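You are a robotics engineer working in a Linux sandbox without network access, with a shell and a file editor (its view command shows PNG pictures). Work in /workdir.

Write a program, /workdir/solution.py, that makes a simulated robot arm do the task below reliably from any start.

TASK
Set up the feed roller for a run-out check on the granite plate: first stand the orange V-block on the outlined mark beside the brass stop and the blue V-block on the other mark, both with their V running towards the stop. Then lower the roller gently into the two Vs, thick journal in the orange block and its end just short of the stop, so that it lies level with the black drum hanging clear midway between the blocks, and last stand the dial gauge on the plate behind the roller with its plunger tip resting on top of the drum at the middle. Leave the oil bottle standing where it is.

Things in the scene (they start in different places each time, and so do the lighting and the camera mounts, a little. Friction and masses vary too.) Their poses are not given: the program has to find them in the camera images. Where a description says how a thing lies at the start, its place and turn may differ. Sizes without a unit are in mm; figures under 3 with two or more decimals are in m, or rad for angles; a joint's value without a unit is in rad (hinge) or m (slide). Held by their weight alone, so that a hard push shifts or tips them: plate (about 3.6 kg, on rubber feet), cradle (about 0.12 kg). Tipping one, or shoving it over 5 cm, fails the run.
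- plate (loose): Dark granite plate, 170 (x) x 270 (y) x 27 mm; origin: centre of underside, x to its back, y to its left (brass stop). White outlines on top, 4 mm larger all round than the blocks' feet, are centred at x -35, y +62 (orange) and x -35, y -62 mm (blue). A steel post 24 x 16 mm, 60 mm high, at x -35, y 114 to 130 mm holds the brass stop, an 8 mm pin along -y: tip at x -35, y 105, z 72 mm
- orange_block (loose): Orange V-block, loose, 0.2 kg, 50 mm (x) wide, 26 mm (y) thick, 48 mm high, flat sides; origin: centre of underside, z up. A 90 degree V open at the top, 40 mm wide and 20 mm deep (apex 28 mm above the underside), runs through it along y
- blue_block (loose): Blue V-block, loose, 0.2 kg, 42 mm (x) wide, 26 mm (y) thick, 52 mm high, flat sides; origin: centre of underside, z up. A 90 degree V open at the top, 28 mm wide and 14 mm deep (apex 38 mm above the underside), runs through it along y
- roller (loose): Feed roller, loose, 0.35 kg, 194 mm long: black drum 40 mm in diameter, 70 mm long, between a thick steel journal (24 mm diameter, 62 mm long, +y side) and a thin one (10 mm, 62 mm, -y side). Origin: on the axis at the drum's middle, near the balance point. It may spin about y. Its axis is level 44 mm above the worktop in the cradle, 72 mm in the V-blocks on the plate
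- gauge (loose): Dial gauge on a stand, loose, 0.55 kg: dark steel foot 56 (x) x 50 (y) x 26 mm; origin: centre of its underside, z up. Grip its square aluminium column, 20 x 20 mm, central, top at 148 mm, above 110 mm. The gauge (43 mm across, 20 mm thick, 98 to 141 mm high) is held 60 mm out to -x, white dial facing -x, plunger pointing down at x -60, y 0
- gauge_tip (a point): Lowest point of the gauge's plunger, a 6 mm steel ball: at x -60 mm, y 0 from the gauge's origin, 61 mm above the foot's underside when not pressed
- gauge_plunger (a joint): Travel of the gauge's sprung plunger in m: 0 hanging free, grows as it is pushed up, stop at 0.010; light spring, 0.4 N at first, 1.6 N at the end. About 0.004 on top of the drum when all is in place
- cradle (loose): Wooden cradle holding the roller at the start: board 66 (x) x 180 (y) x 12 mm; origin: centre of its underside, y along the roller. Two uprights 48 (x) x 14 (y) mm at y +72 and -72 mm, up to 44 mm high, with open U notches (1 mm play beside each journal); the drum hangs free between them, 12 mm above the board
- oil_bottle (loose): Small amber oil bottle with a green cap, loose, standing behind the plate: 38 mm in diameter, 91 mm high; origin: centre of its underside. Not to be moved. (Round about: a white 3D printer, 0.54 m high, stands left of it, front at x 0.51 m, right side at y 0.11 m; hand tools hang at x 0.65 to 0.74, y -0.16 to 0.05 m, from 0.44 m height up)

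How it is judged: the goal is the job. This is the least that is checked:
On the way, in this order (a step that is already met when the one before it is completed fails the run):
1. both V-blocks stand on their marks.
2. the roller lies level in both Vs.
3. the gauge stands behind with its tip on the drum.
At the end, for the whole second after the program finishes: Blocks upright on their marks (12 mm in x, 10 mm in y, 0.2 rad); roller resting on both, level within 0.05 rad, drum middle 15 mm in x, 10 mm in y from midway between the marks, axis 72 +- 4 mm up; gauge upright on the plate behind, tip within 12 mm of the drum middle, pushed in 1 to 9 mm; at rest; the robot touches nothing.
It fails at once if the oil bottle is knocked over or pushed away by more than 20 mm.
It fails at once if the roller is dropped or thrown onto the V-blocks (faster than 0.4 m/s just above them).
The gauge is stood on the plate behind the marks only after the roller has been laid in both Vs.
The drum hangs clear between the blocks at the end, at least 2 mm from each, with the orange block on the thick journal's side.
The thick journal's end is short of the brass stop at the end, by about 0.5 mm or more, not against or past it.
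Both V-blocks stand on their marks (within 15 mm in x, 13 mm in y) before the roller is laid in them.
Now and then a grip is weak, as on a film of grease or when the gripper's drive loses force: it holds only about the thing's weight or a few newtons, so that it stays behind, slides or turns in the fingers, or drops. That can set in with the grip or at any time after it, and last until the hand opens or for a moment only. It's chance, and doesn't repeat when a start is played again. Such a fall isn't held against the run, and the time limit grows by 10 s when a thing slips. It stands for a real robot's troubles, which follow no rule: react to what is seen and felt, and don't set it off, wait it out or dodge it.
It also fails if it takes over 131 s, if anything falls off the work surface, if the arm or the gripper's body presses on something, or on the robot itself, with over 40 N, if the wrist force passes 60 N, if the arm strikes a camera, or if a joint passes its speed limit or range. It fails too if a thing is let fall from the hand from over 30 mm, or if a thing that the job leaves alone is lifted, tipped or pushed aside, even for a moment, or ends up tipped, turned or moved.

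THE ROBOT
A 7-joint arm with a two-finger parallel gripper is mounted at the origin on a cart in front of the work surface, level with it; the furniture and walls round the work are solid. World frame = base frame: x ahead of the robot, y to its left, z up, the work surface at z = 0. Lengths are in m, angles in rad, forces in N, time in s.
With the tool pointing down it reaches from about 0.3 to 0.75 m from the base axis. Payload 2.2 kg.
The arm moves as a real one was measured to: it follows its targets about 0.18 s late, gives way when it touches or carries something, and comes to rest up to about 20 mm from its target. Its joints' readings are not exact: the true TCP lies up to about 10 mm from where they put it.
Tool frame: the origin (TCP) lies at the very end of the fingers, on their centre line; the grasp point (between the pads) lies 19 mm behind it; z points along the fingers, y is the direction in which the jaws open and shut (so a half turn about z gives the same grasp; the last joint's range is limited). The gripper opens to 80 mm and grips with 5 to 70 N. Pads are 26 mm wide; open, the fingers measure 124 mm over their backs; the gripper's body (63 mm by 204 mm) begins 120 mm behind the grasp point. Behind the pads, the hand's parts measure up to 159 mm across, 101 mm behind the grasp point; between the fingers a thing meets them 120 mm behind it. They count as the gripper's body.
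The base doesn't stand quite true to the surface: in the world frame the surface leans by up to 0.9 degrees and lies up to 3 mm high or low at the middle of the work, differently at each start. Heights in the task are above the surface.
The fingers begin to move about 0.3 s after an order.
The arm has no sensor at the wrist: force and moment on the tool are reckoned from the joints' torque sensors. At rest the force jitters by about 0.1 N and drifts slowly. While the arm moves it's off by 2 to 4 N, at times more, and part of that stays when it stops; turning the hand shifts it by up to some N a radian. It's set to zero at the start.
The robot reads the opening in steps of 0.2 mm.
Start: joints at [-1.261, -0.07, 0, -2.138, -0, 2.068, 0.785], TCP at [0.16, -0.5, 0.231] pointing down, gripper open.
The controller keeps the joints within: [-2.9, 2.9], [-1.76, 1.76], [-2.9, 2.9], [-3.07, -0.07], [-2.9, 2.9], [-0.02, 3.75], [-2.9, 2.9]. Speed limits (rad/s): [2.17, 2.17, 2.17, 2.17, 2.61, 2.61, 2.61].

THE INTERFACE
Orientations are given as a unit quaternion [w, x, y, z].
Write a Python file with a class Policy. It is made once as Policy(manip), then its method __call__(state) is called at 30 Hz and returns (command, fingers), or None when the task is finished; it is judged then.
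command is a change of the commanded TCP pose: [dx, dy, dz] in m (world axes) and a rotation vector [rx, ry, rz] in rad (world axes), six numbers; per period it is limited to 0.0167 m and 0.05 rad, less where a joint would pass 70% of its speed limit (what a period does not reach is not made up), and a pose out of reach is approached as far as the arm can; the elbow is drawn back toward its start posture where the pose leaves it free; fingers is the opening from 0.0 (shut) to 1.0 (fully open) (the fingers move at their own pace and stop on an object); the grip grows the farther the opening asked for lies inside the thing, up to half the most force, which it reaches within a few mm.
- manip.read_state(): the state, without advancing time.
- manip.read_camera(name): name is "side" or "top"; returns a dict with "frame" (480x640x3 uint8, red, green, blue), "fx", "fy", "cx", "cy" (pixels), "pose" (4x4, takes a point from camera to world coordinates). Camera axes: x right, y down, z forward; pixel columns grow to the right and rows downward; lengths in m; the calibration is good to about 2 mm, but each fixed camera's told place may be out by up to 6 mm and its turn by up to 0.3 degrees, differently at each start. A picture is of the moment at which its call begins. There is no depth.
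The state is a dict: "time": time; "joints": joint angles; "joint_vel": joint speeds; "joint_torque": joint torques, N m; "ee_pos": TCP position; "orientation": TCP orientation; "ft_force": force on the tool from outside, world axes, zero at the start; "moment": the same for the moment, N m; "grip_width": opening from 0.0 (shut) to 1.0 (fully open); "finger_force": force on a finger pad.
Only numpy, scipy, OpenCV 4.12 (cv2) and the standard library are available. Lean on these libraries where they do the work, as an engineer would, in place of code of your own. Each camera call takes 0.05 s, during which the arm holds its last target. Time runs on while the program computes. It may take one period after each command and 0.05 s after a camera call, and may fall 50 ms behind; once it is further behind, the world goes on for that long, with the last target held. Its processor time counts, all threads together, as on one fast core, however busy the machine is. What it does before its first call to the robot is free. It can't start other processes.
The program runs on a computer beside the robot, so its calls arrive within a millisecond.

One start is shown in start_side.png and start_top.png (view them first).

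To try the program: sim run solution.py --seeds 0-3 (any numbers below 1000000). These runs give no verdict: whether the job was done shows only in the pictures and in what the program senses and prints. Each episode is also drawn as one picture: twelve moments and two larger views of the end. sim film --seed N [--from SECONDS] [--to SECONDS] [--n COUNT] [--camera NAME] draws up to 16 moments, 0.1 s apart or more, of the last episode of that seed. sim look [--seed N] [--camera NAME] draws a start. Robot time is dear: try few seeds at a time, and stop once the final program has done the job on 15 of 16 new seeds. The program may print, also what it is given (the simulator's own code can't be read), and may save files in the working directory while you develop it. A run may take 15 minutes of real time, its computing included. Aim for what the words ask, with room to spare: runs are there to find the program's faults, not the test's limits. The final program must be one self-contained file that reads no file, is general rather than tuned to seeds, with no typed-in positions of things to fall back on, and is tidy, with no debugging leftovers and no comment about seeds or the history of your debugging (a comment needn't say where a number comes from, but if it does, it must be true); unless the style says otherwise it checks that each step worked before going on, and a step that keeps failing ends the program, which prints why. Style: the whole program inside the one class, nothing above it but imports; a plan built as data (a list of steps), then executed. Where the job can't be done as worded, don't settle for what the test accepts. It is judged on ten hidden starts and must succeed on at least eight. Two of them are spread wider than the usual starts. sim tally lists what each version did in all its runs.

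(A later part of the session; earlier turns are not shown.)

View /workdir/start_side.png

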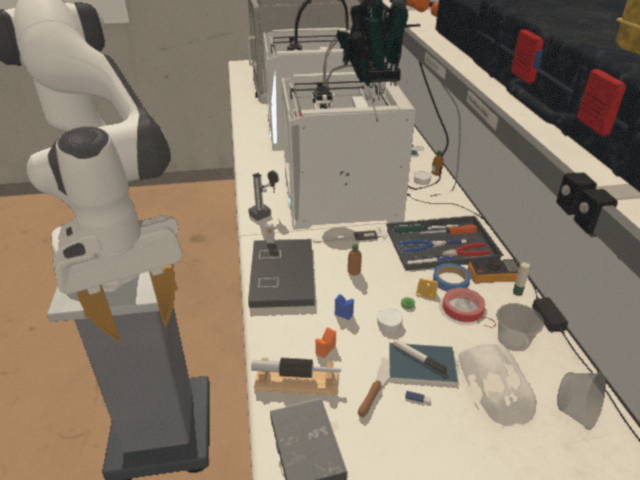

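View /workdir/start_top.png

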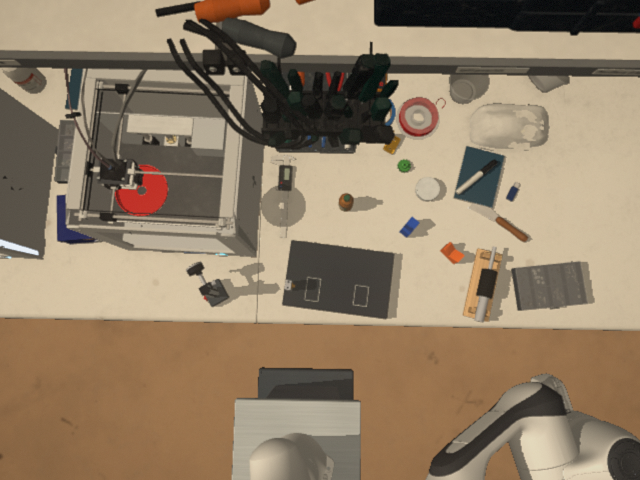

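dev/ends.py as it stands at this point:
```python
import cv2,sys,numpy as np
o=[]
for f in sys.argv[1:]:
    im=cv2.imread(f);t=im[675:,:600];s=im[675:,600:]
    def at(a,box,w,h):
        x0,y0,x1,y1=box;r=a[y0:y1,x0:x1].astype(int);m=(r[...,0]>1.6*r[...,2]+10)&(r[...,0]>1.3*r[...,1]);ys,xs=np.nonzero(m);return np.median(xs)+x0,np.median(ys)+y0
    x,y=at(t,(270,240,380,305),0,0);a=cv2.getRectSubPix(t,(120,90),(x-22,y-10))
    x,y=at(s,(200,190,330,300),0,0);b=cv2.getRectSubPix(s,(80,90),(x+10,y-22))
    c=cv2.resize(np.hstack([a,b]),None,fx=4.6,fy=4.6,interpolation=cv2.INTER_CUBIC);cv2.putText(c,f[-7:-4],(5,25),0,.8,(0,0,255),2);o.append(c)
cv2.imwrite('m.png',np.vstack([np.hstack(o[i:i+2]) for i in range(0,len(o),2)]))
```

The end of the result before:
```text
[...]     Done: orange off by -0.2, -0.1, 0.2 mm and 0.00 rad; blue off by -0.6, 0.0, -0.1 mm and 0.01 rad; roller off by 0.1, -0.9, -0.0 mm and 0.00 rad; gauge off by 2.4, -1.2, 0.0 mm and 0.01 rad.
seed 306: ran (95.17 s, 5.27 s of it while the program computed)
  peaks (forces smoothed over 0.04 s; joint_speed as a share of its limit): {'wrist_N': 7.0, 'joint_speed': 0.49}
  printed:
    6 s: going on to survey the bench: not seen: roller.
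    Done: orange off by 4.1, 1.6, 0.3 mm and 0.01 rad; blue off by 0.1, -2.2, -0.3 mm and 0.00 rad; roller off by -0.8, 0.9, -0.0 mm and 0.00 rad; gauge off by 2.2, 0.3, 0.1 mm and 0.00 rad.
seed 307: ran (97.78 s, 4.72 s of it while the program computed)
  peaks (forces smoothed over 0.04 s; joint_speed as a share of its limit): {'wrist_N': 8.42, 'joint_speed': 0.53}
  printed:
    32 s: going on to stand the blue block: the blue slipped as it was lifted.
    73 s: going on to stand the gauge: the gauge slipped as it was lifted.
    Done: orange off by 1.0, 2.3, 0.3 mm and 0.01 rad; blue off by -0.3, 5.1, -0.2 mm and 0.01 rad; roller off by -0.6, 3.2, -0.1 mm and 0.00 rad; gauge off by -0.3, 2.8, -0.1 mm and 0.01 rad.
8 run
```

```bash
cd /workdir && sim run solution.py --seeds 308-315 > final_d.log 2>&1; grep -v drawn final_d.log; sim tally | tail -3; python3 dev/ends.py $(grep -o 'pics/film[0-9_]*.png' final_c.log) && cp m.png m_a.png; python3 dev/ends.py $(grep -o 'pics/film[0-9_]*.png' final_d.log) && cp m.png m_b.png; cp $(grep -o 'pics/film[0-9_]*306.png' final_c.log) b.png
```

View /workdir/m_a.png

View /workdir/m_b.png

View /workdir/b.png

```text
seed 308: ran (99.08 s, 4.85 s of it while the program computed)
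  peaks (forces smoothed over 0.04 s; joint_speed as a share of its limit): {'wrist_N': 8.52, 'joint_speed': 0.48}
  printed:
    33 s: going on to stand the blue block: the blue slipped as it was lifted.
    42 s: going on to stand the blue block: the blue slipped as it was lifted.
    Done: orange off by 0.6, 0.1, 0.1 mm and 0.01 rad; blue off by -0.1, -0.4, -0.4 mm and 0.03 rad; roller off by -0.3, -2.6, -0.4 mm and 0.00 rad; gauge off by -0.1, 0.4, -0.2 mm and 0.02 rad.
seed 309: ran (77.03 s, 3.96 s of it while the program computed)
  peaks (forces smoothed over 0.04 s; joint_speed as a share of its limit): {'wrist_N': 8.31, 'joint_speed': 0.5}
  printed:
    Done: orange off by 1.2, -1.6, 0.2 mm and 0.01 rad; blue off by -0.4, -1.0, -0.2 mm and 0.03 rad; roller off by -0.3, -0.7, -0.1 mm and 0.00 rad; gauge off by 2.2, -1.8, -0.1 mm and 0.01 rad.
seed 310: ran (93.7 s, 4.52 s of it while the program computed)
  peaks (forces smoothed over 0.04 s; joint_speed as a share of its limit): {'wrist_N': 7.34, 'joint_speed': 0.49}
  printed:
    69 s: going on to stand the gauge: the gauge slipped as it was lifted.
    Done: orange off by 1.9, 0.4, 0.3 mm and 0.01 rad; blue off by 0.6, -2.1, -0.3 mm and 0.02 rad; roller off by -0.7, -0.2, -0.1 mm and 0.00 rad; gauge off by 1.1, -1.1, -0.0 mm and 0.01 rad.
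seed 311: ran (81.1 s, 4.38 s of it while the program computed)
  peaks (forces smoothed over 0.04 s; joint_speed as a share of its limit): {'wrist_N': 6.1, 'joint_speed': 0.48}
  printed:
    62 s: going on to stand the gauge: the gauge slipped as it was lifted.
    Done: orange off by 3.1, 0.0, 0.4 mm and 0.03 rad; blue off by 1.6, -1.7, -0.6 mm and 0.02 rad; roller off by -1.5, 0.1, -0.1 mm and 0.01 rad; gauge off by 0.9, -2.8, -0.1 mm and 0.01 rad.
seed 312: ran (84.02 s, 4.17 s of it while the program computed)
  peaks (forces smoothed over 0.04 s; joint_speed as a share of its limit): {'wrist_N': 9.3, 'joint_speed': 0.55}
  printed:
    66 s: going on to stand the gauge: the gauge slipped as it was lifted.
    Done: orange off by 0.7, -1.0, 0.1 mm and 0.00 rad; blue off by 0.9, -0.2, -0.1 mm and 0.00 rad; roller off by -0.3, -1.1, -0.0 mm and 0.00 rad; gauge off by 2.1, -0.2, 0.0 mm and 0.01 rad.
seed 313: ran (118.38 s, 4.68 s of it while the program computed)
  peaks (forces smoothed over 0.04 s; joint_speed as a share of its limit): {'wrist_N': 13.35, 'joint_speed': 0.51}
  printed:
    55 s: going on to stand the orange block: orange off by -0.8, 7.1, 0.4 mm and 0.01 rad.
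    59 s: going on to stand the orange block: orange off by -1.0, 8.3, 0.4 mm and 0.01 rad.
    78 s: going on to stand the orange block: orange off by -1.0, 8.3, 0.4 mm and 0.01 rad.
    92 s: going on to lay the roller in the Vs: roller off by -25.3, -291.1, -32.4 mm and 1.64 rad.
    95 s: going on to lay the roller in the Vs: roller off by -25.0, -290.9, -32.5 mm and 1.63 rad.
    Stopping, as time is short. Still to stand the gauge: gauge off by 59.1, -221.0, -29.9 mm and 1.08 rad.
seed 314: ran (102.86 s, 4.51 s of it while the program computed)
  peaks (forces smoothed over 0.04 s; joint_speed as a share of its limit): {'wrist_N': 9.75, 'joint_speed': 0.51}
  printed:
    60 s: going on to lay the roller in the Vs: roller off by 6.8, 10.1, 0.1 mm and 0.08 rad.
    64 s: going on to lay the roller in the Vs: roller off by 5.1, 10.7, 0.2 mm and 0.06 rad.
    Done: orange off by -0.2, -0.2, 0.0 mm and 0.01 rad; blue off by 1.4, 0.4, -0.1 mm and 0.00 rad; roller off by 0.3, -1.4, -0.0 mm and 0.00 rad; gauge off by 0.9, 1.2, 0.0 mm and 0.01 rad.
seed 315: ran (78.78 s, 3.58 s of it while the program computed)
  peaks (forces smoothed over 0.04 s; joint_speed as a share of its limit): {'wrist_N': 8.75, 'joint_speed': 0.48}
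  printed:
    Done: orange off by 0.0, 0.3, 0.2 mm and 0.01 rad; blue off by -0.9, 0.5, -0.4 mm and 0.03 rad; roller off by -0.3, 0.1, -0.1 mm and 0.00 rad; gauge off by 1.0, -2.2, 0.0 mm and 0.00 rad.
8 run
version 11, dev/dbg.py: 2 runs, on seeds 109-110; peak wrist force 8 N, highest fall 0 mm, largest shift of a thing to be left alone 0 mm
version 12, solution.py: 16 runs, on seeds 200-215; peak wrist force 15 N, highest fall 0 mm, largest shift of a thing to be left alone 4 mm
version 13, solution.py as it stands: 16 runs, on seeds 300-315; peak wrist force 13 N, highest fall 0 mm, largest shift of a thing to be left alone 16 mm
```

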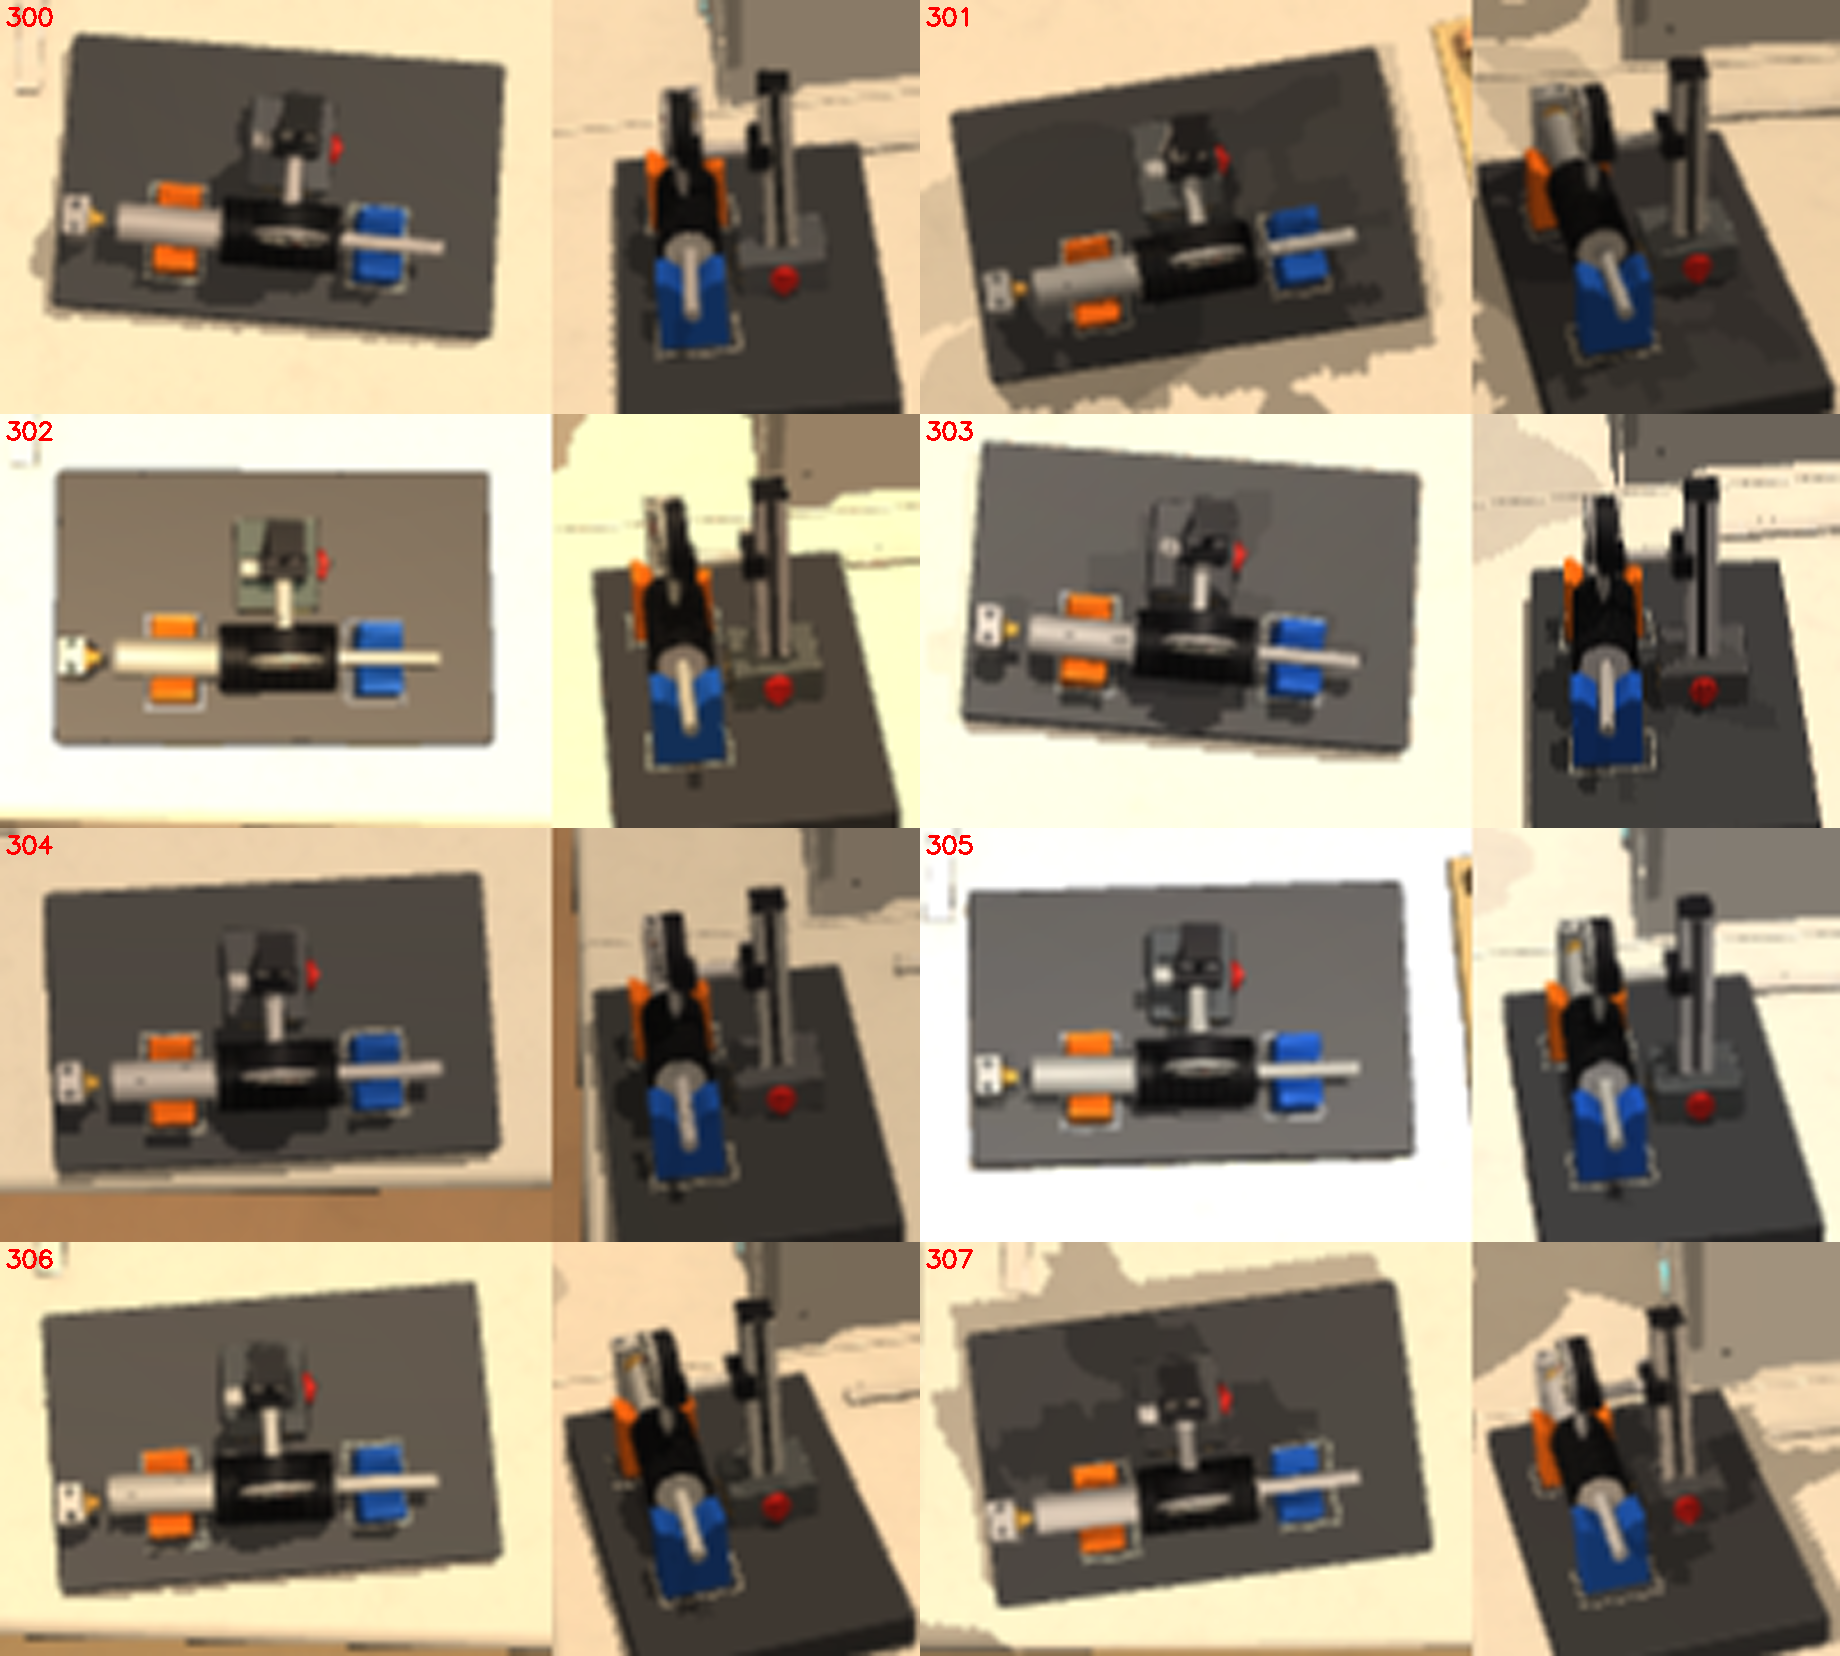

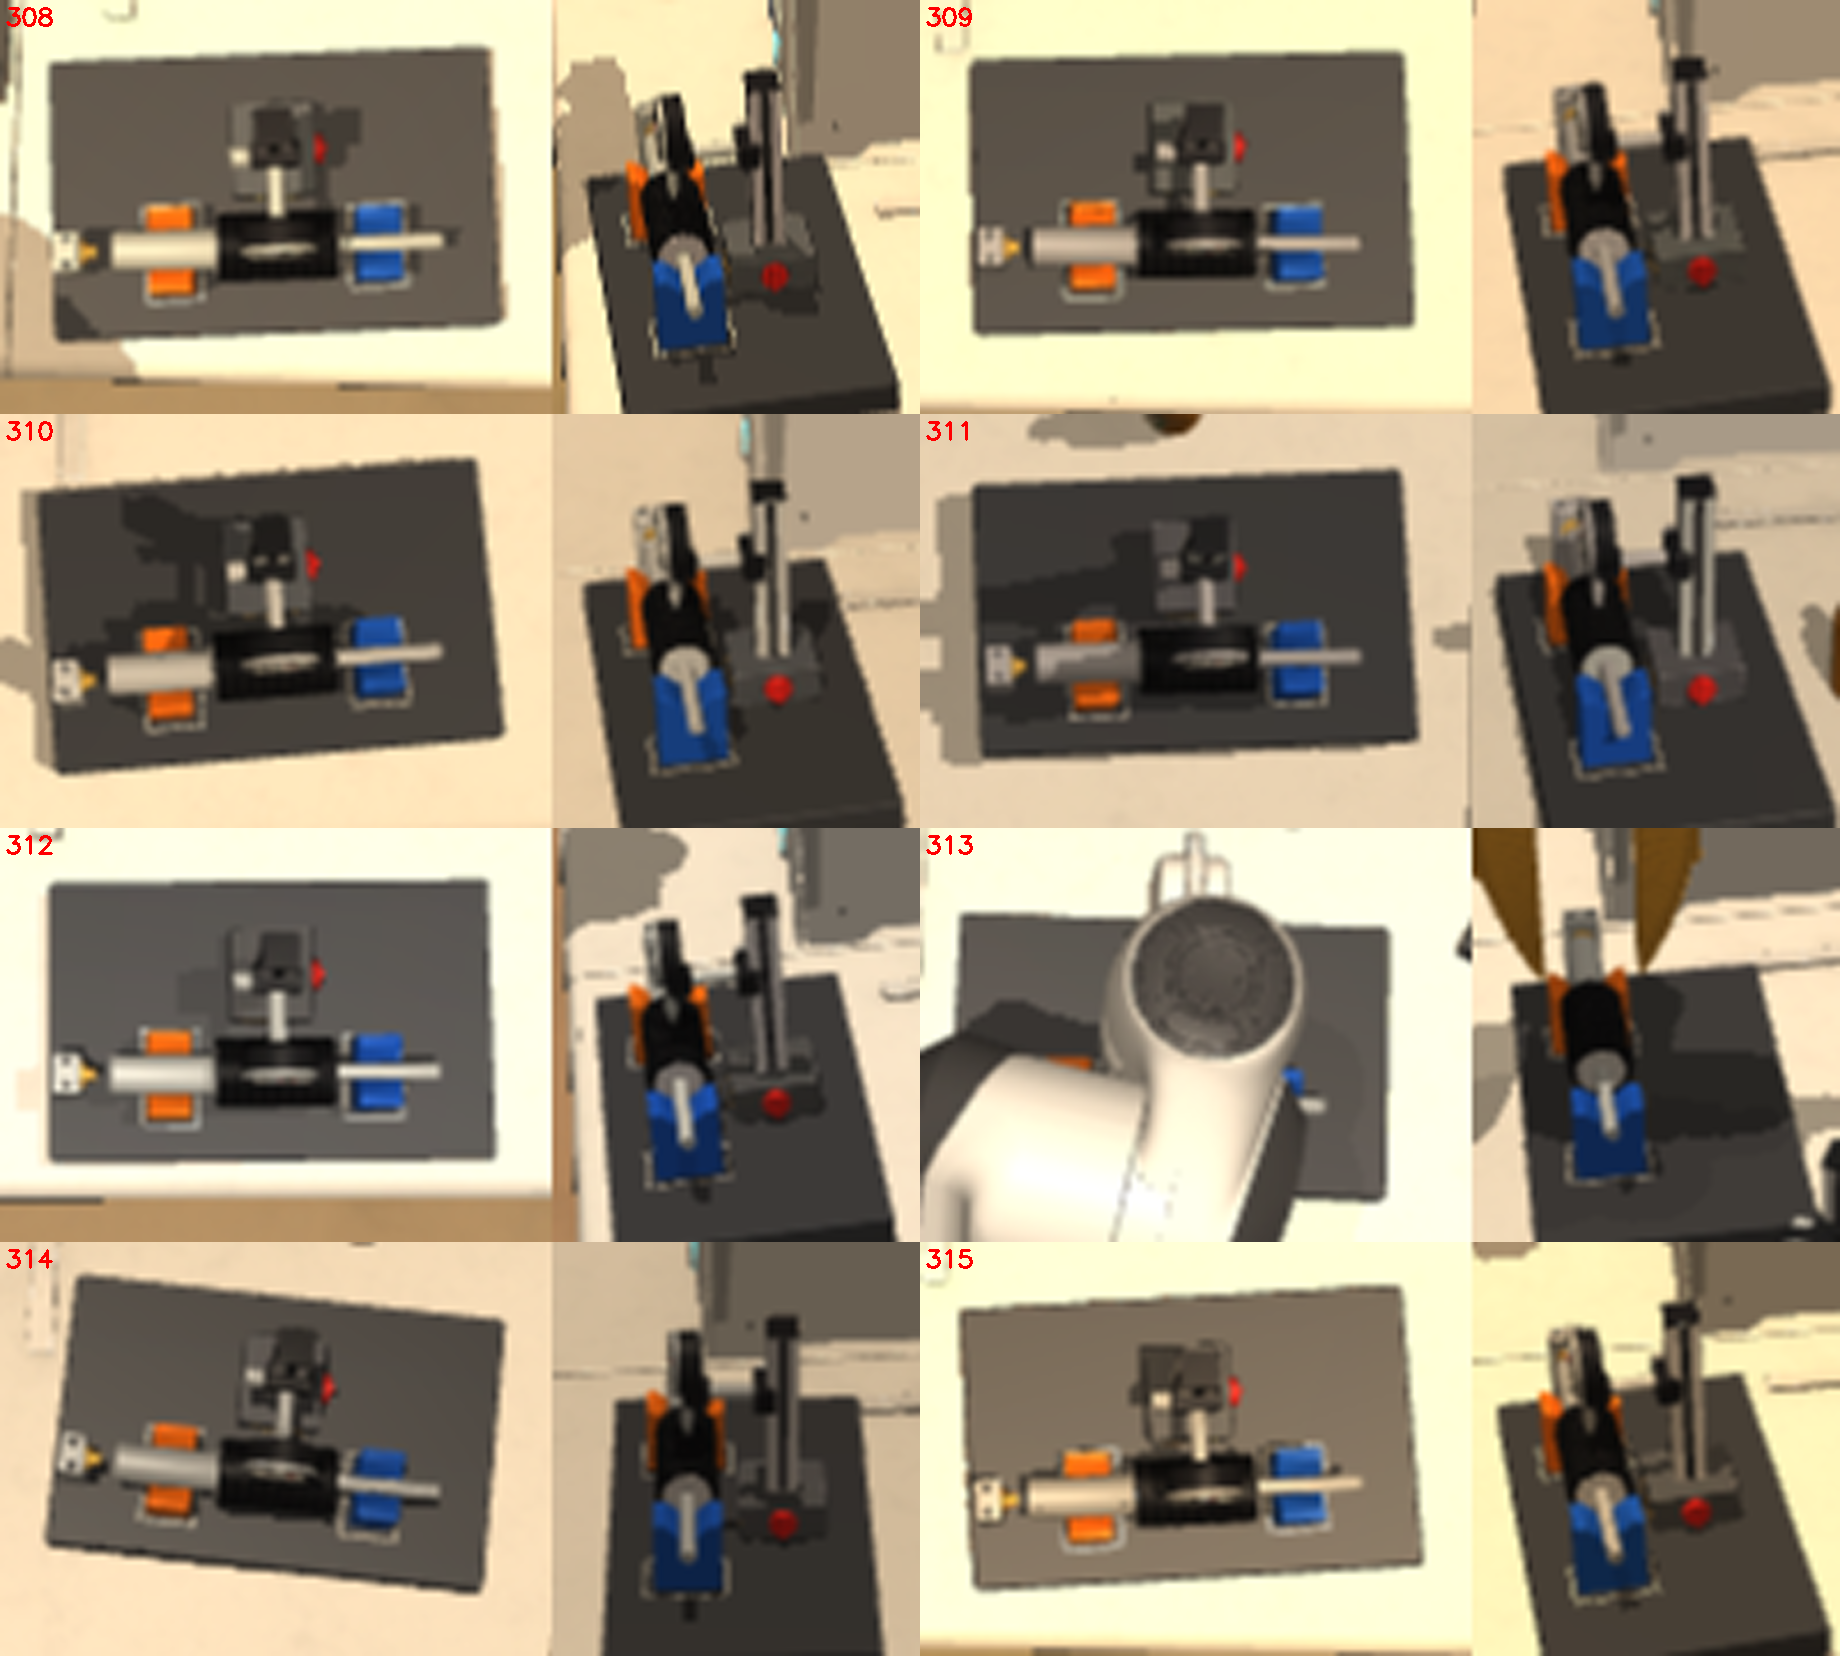

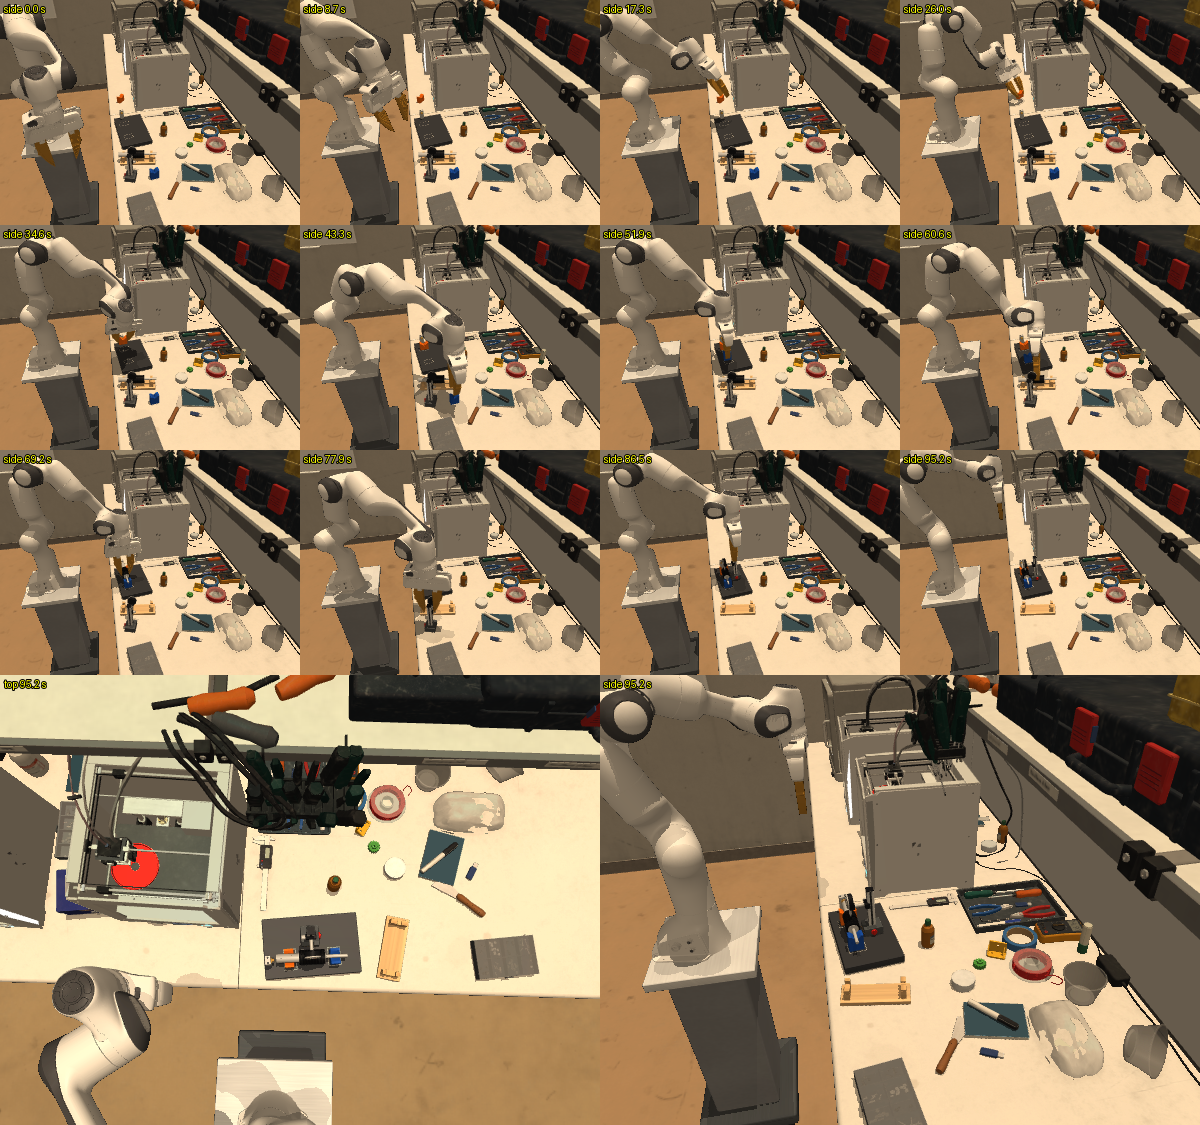

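```bash
cd /workdir && cat final_c.log final_d.log | sed -n 's/^seed \([0-9]*\): ran (\([0-9.]*\) s.*/\1 \2/p' | while read s t; do sim film --seed $s --from 0 --to $t --n 2 --camera top; done | sed 's/picture: //' > parts.txt; python3 - <<'E'
import cv2,numpy as np
o=[]
for f in open('parts.txt').read().split():
    im=cv2.imread(f);a,b=im[:,:600],im[:,600:]
    d=np.clip(128+2*(b.astype(int)-a),0,255).astype('u1')[110:320,250:560]
    d=cv2.resize(d,None,fx=1.6,fy=1.6);cv2.putText(d,f[-7:-4],(5,25),0,.8,(0,0,255),2);o.append(d)
cv2.imwrite('a.png',np.vstack([np.hstack(o[i:i+4]) for i in range(0,16,4)]))
E
cp $(sim film --seed 313 --from 36 --to 111 --n 16 --camera side | sed 's/picture: //') b.png
cp $(sim film --seed 314 --from 46 --to 66 --n 9 --camera side | sed 's/picture: //') c.png
```

View /workdir/a.png

View /workdir/b.png

View /workdir/c.png

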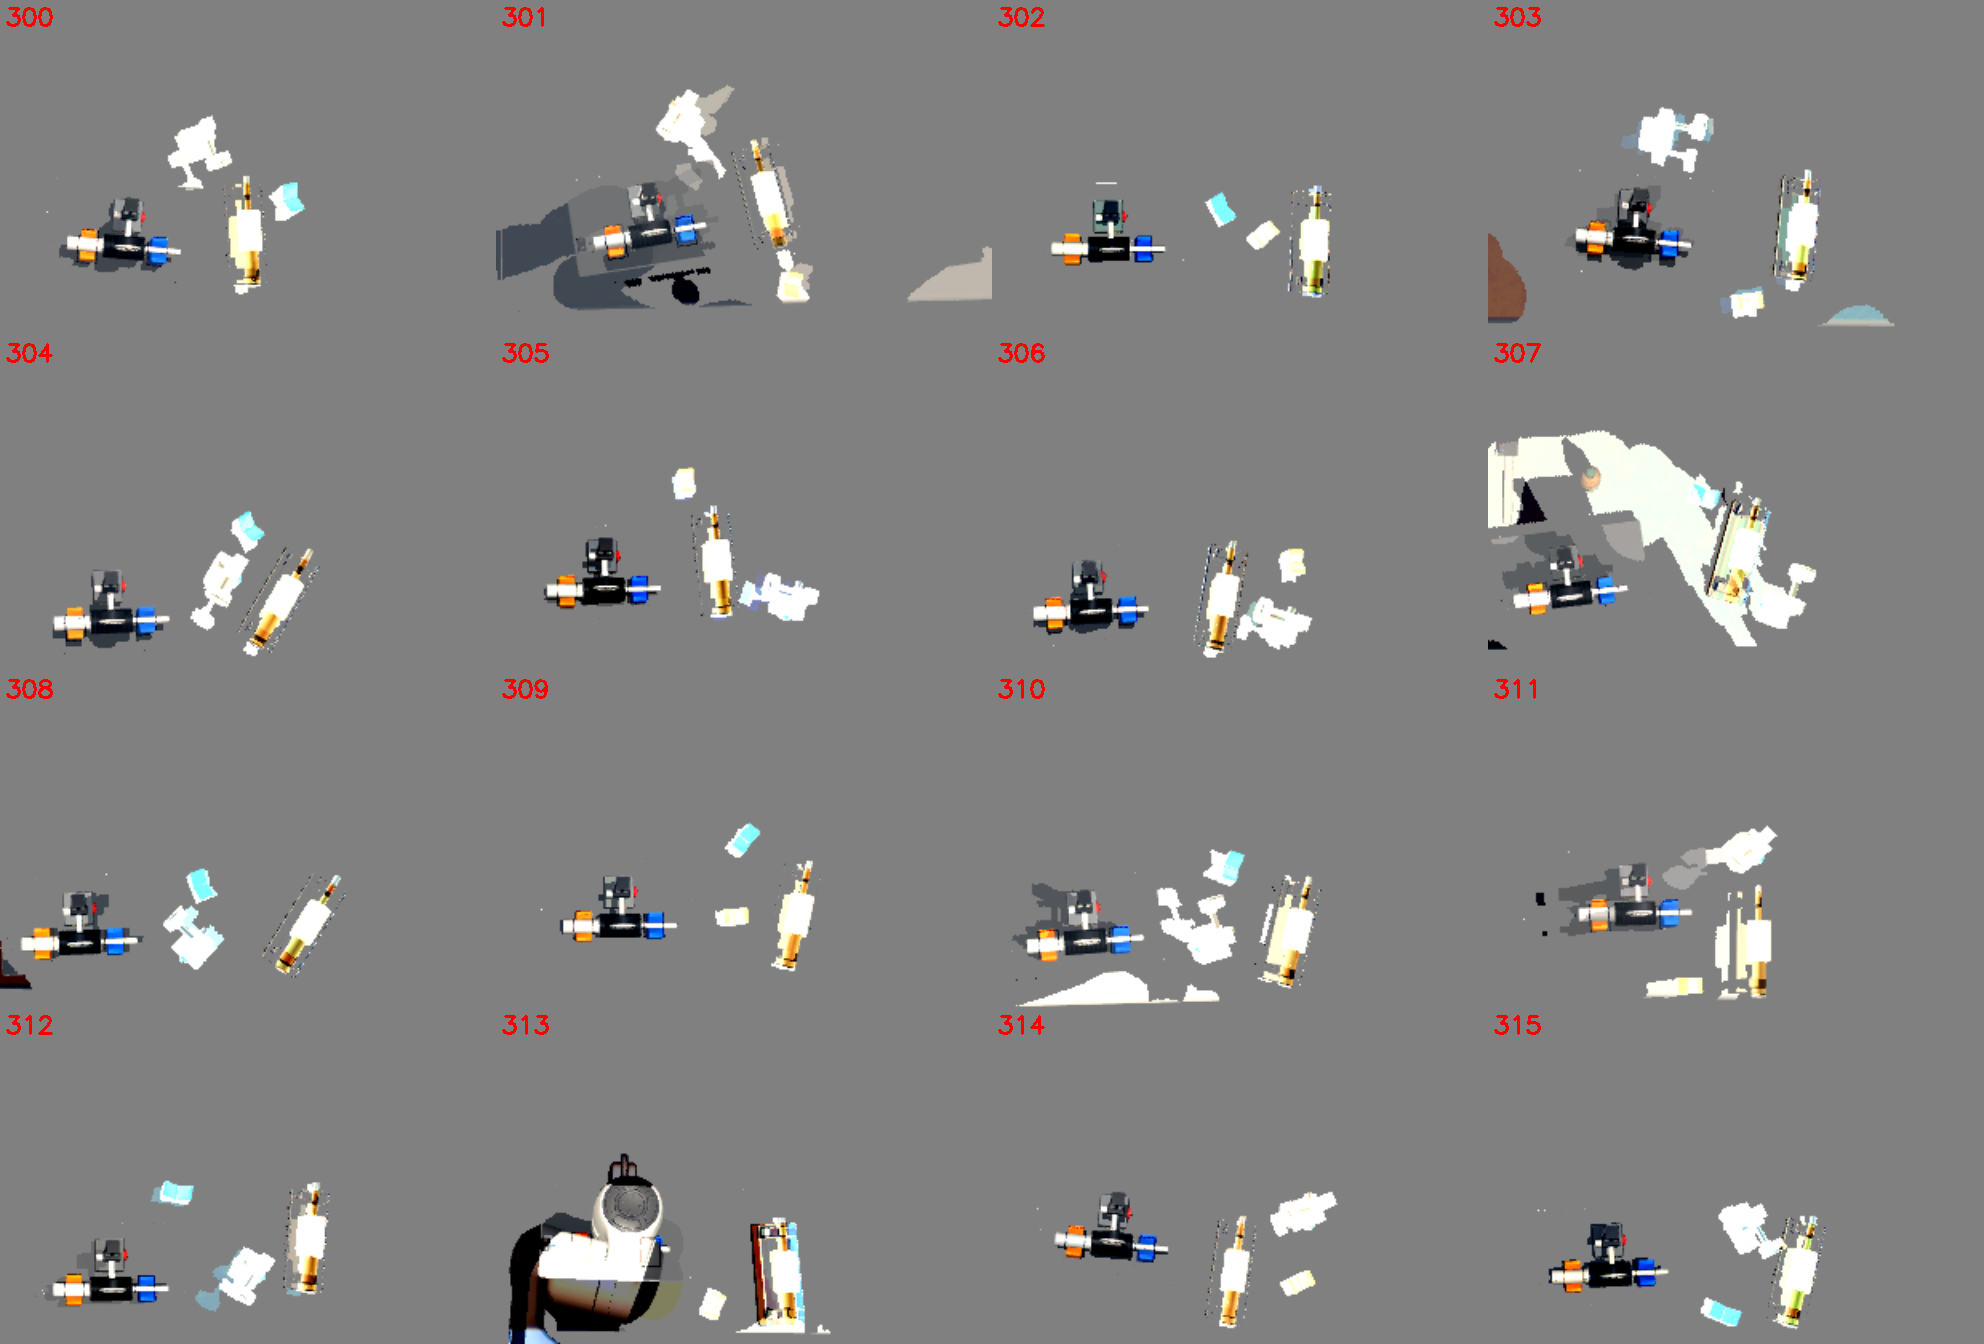

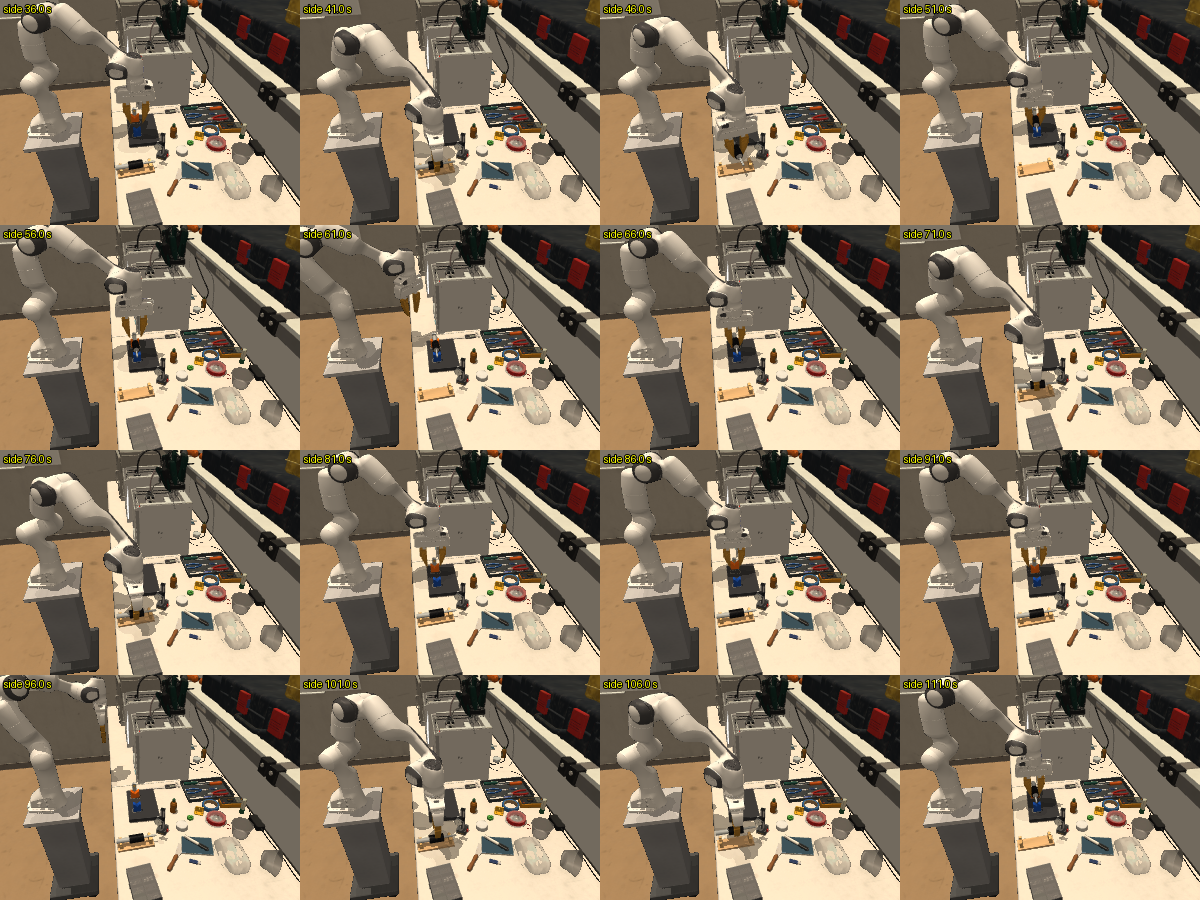

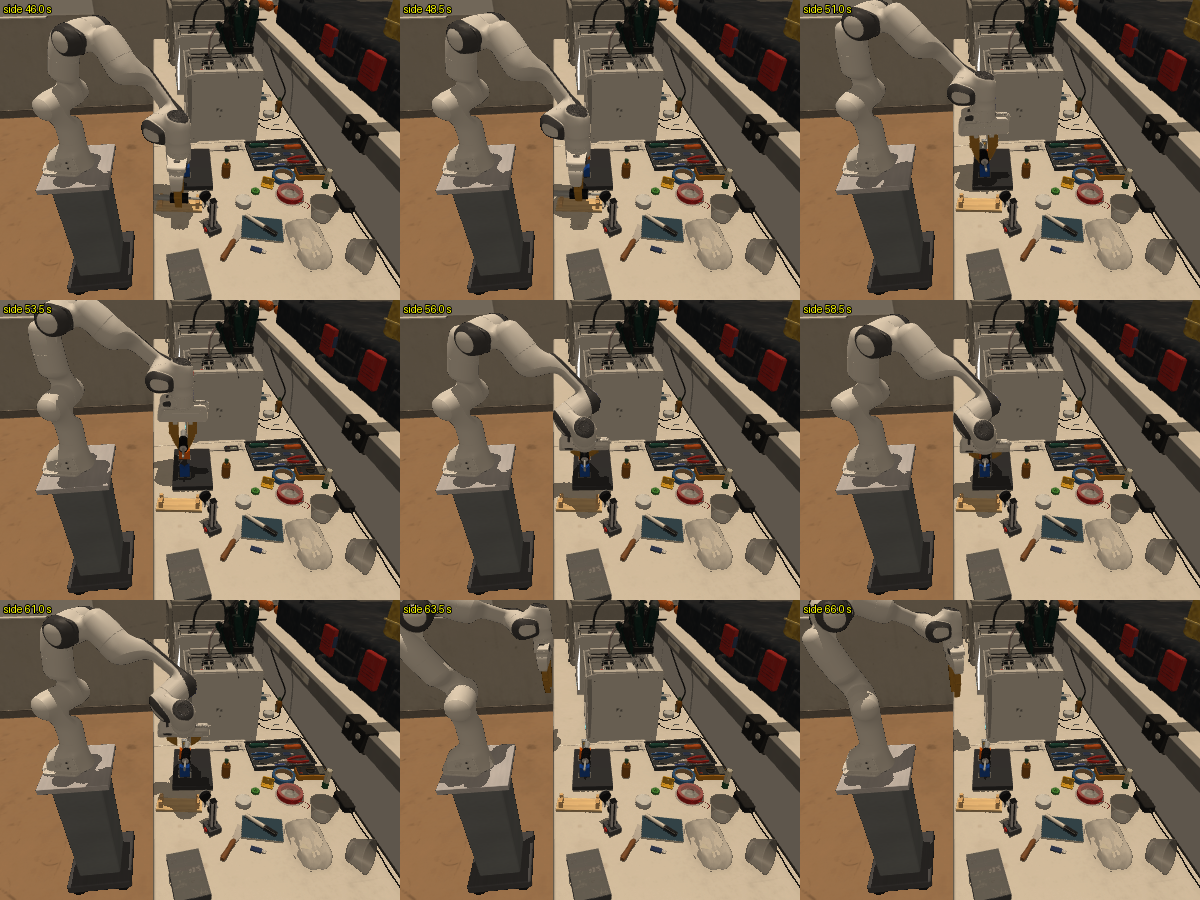

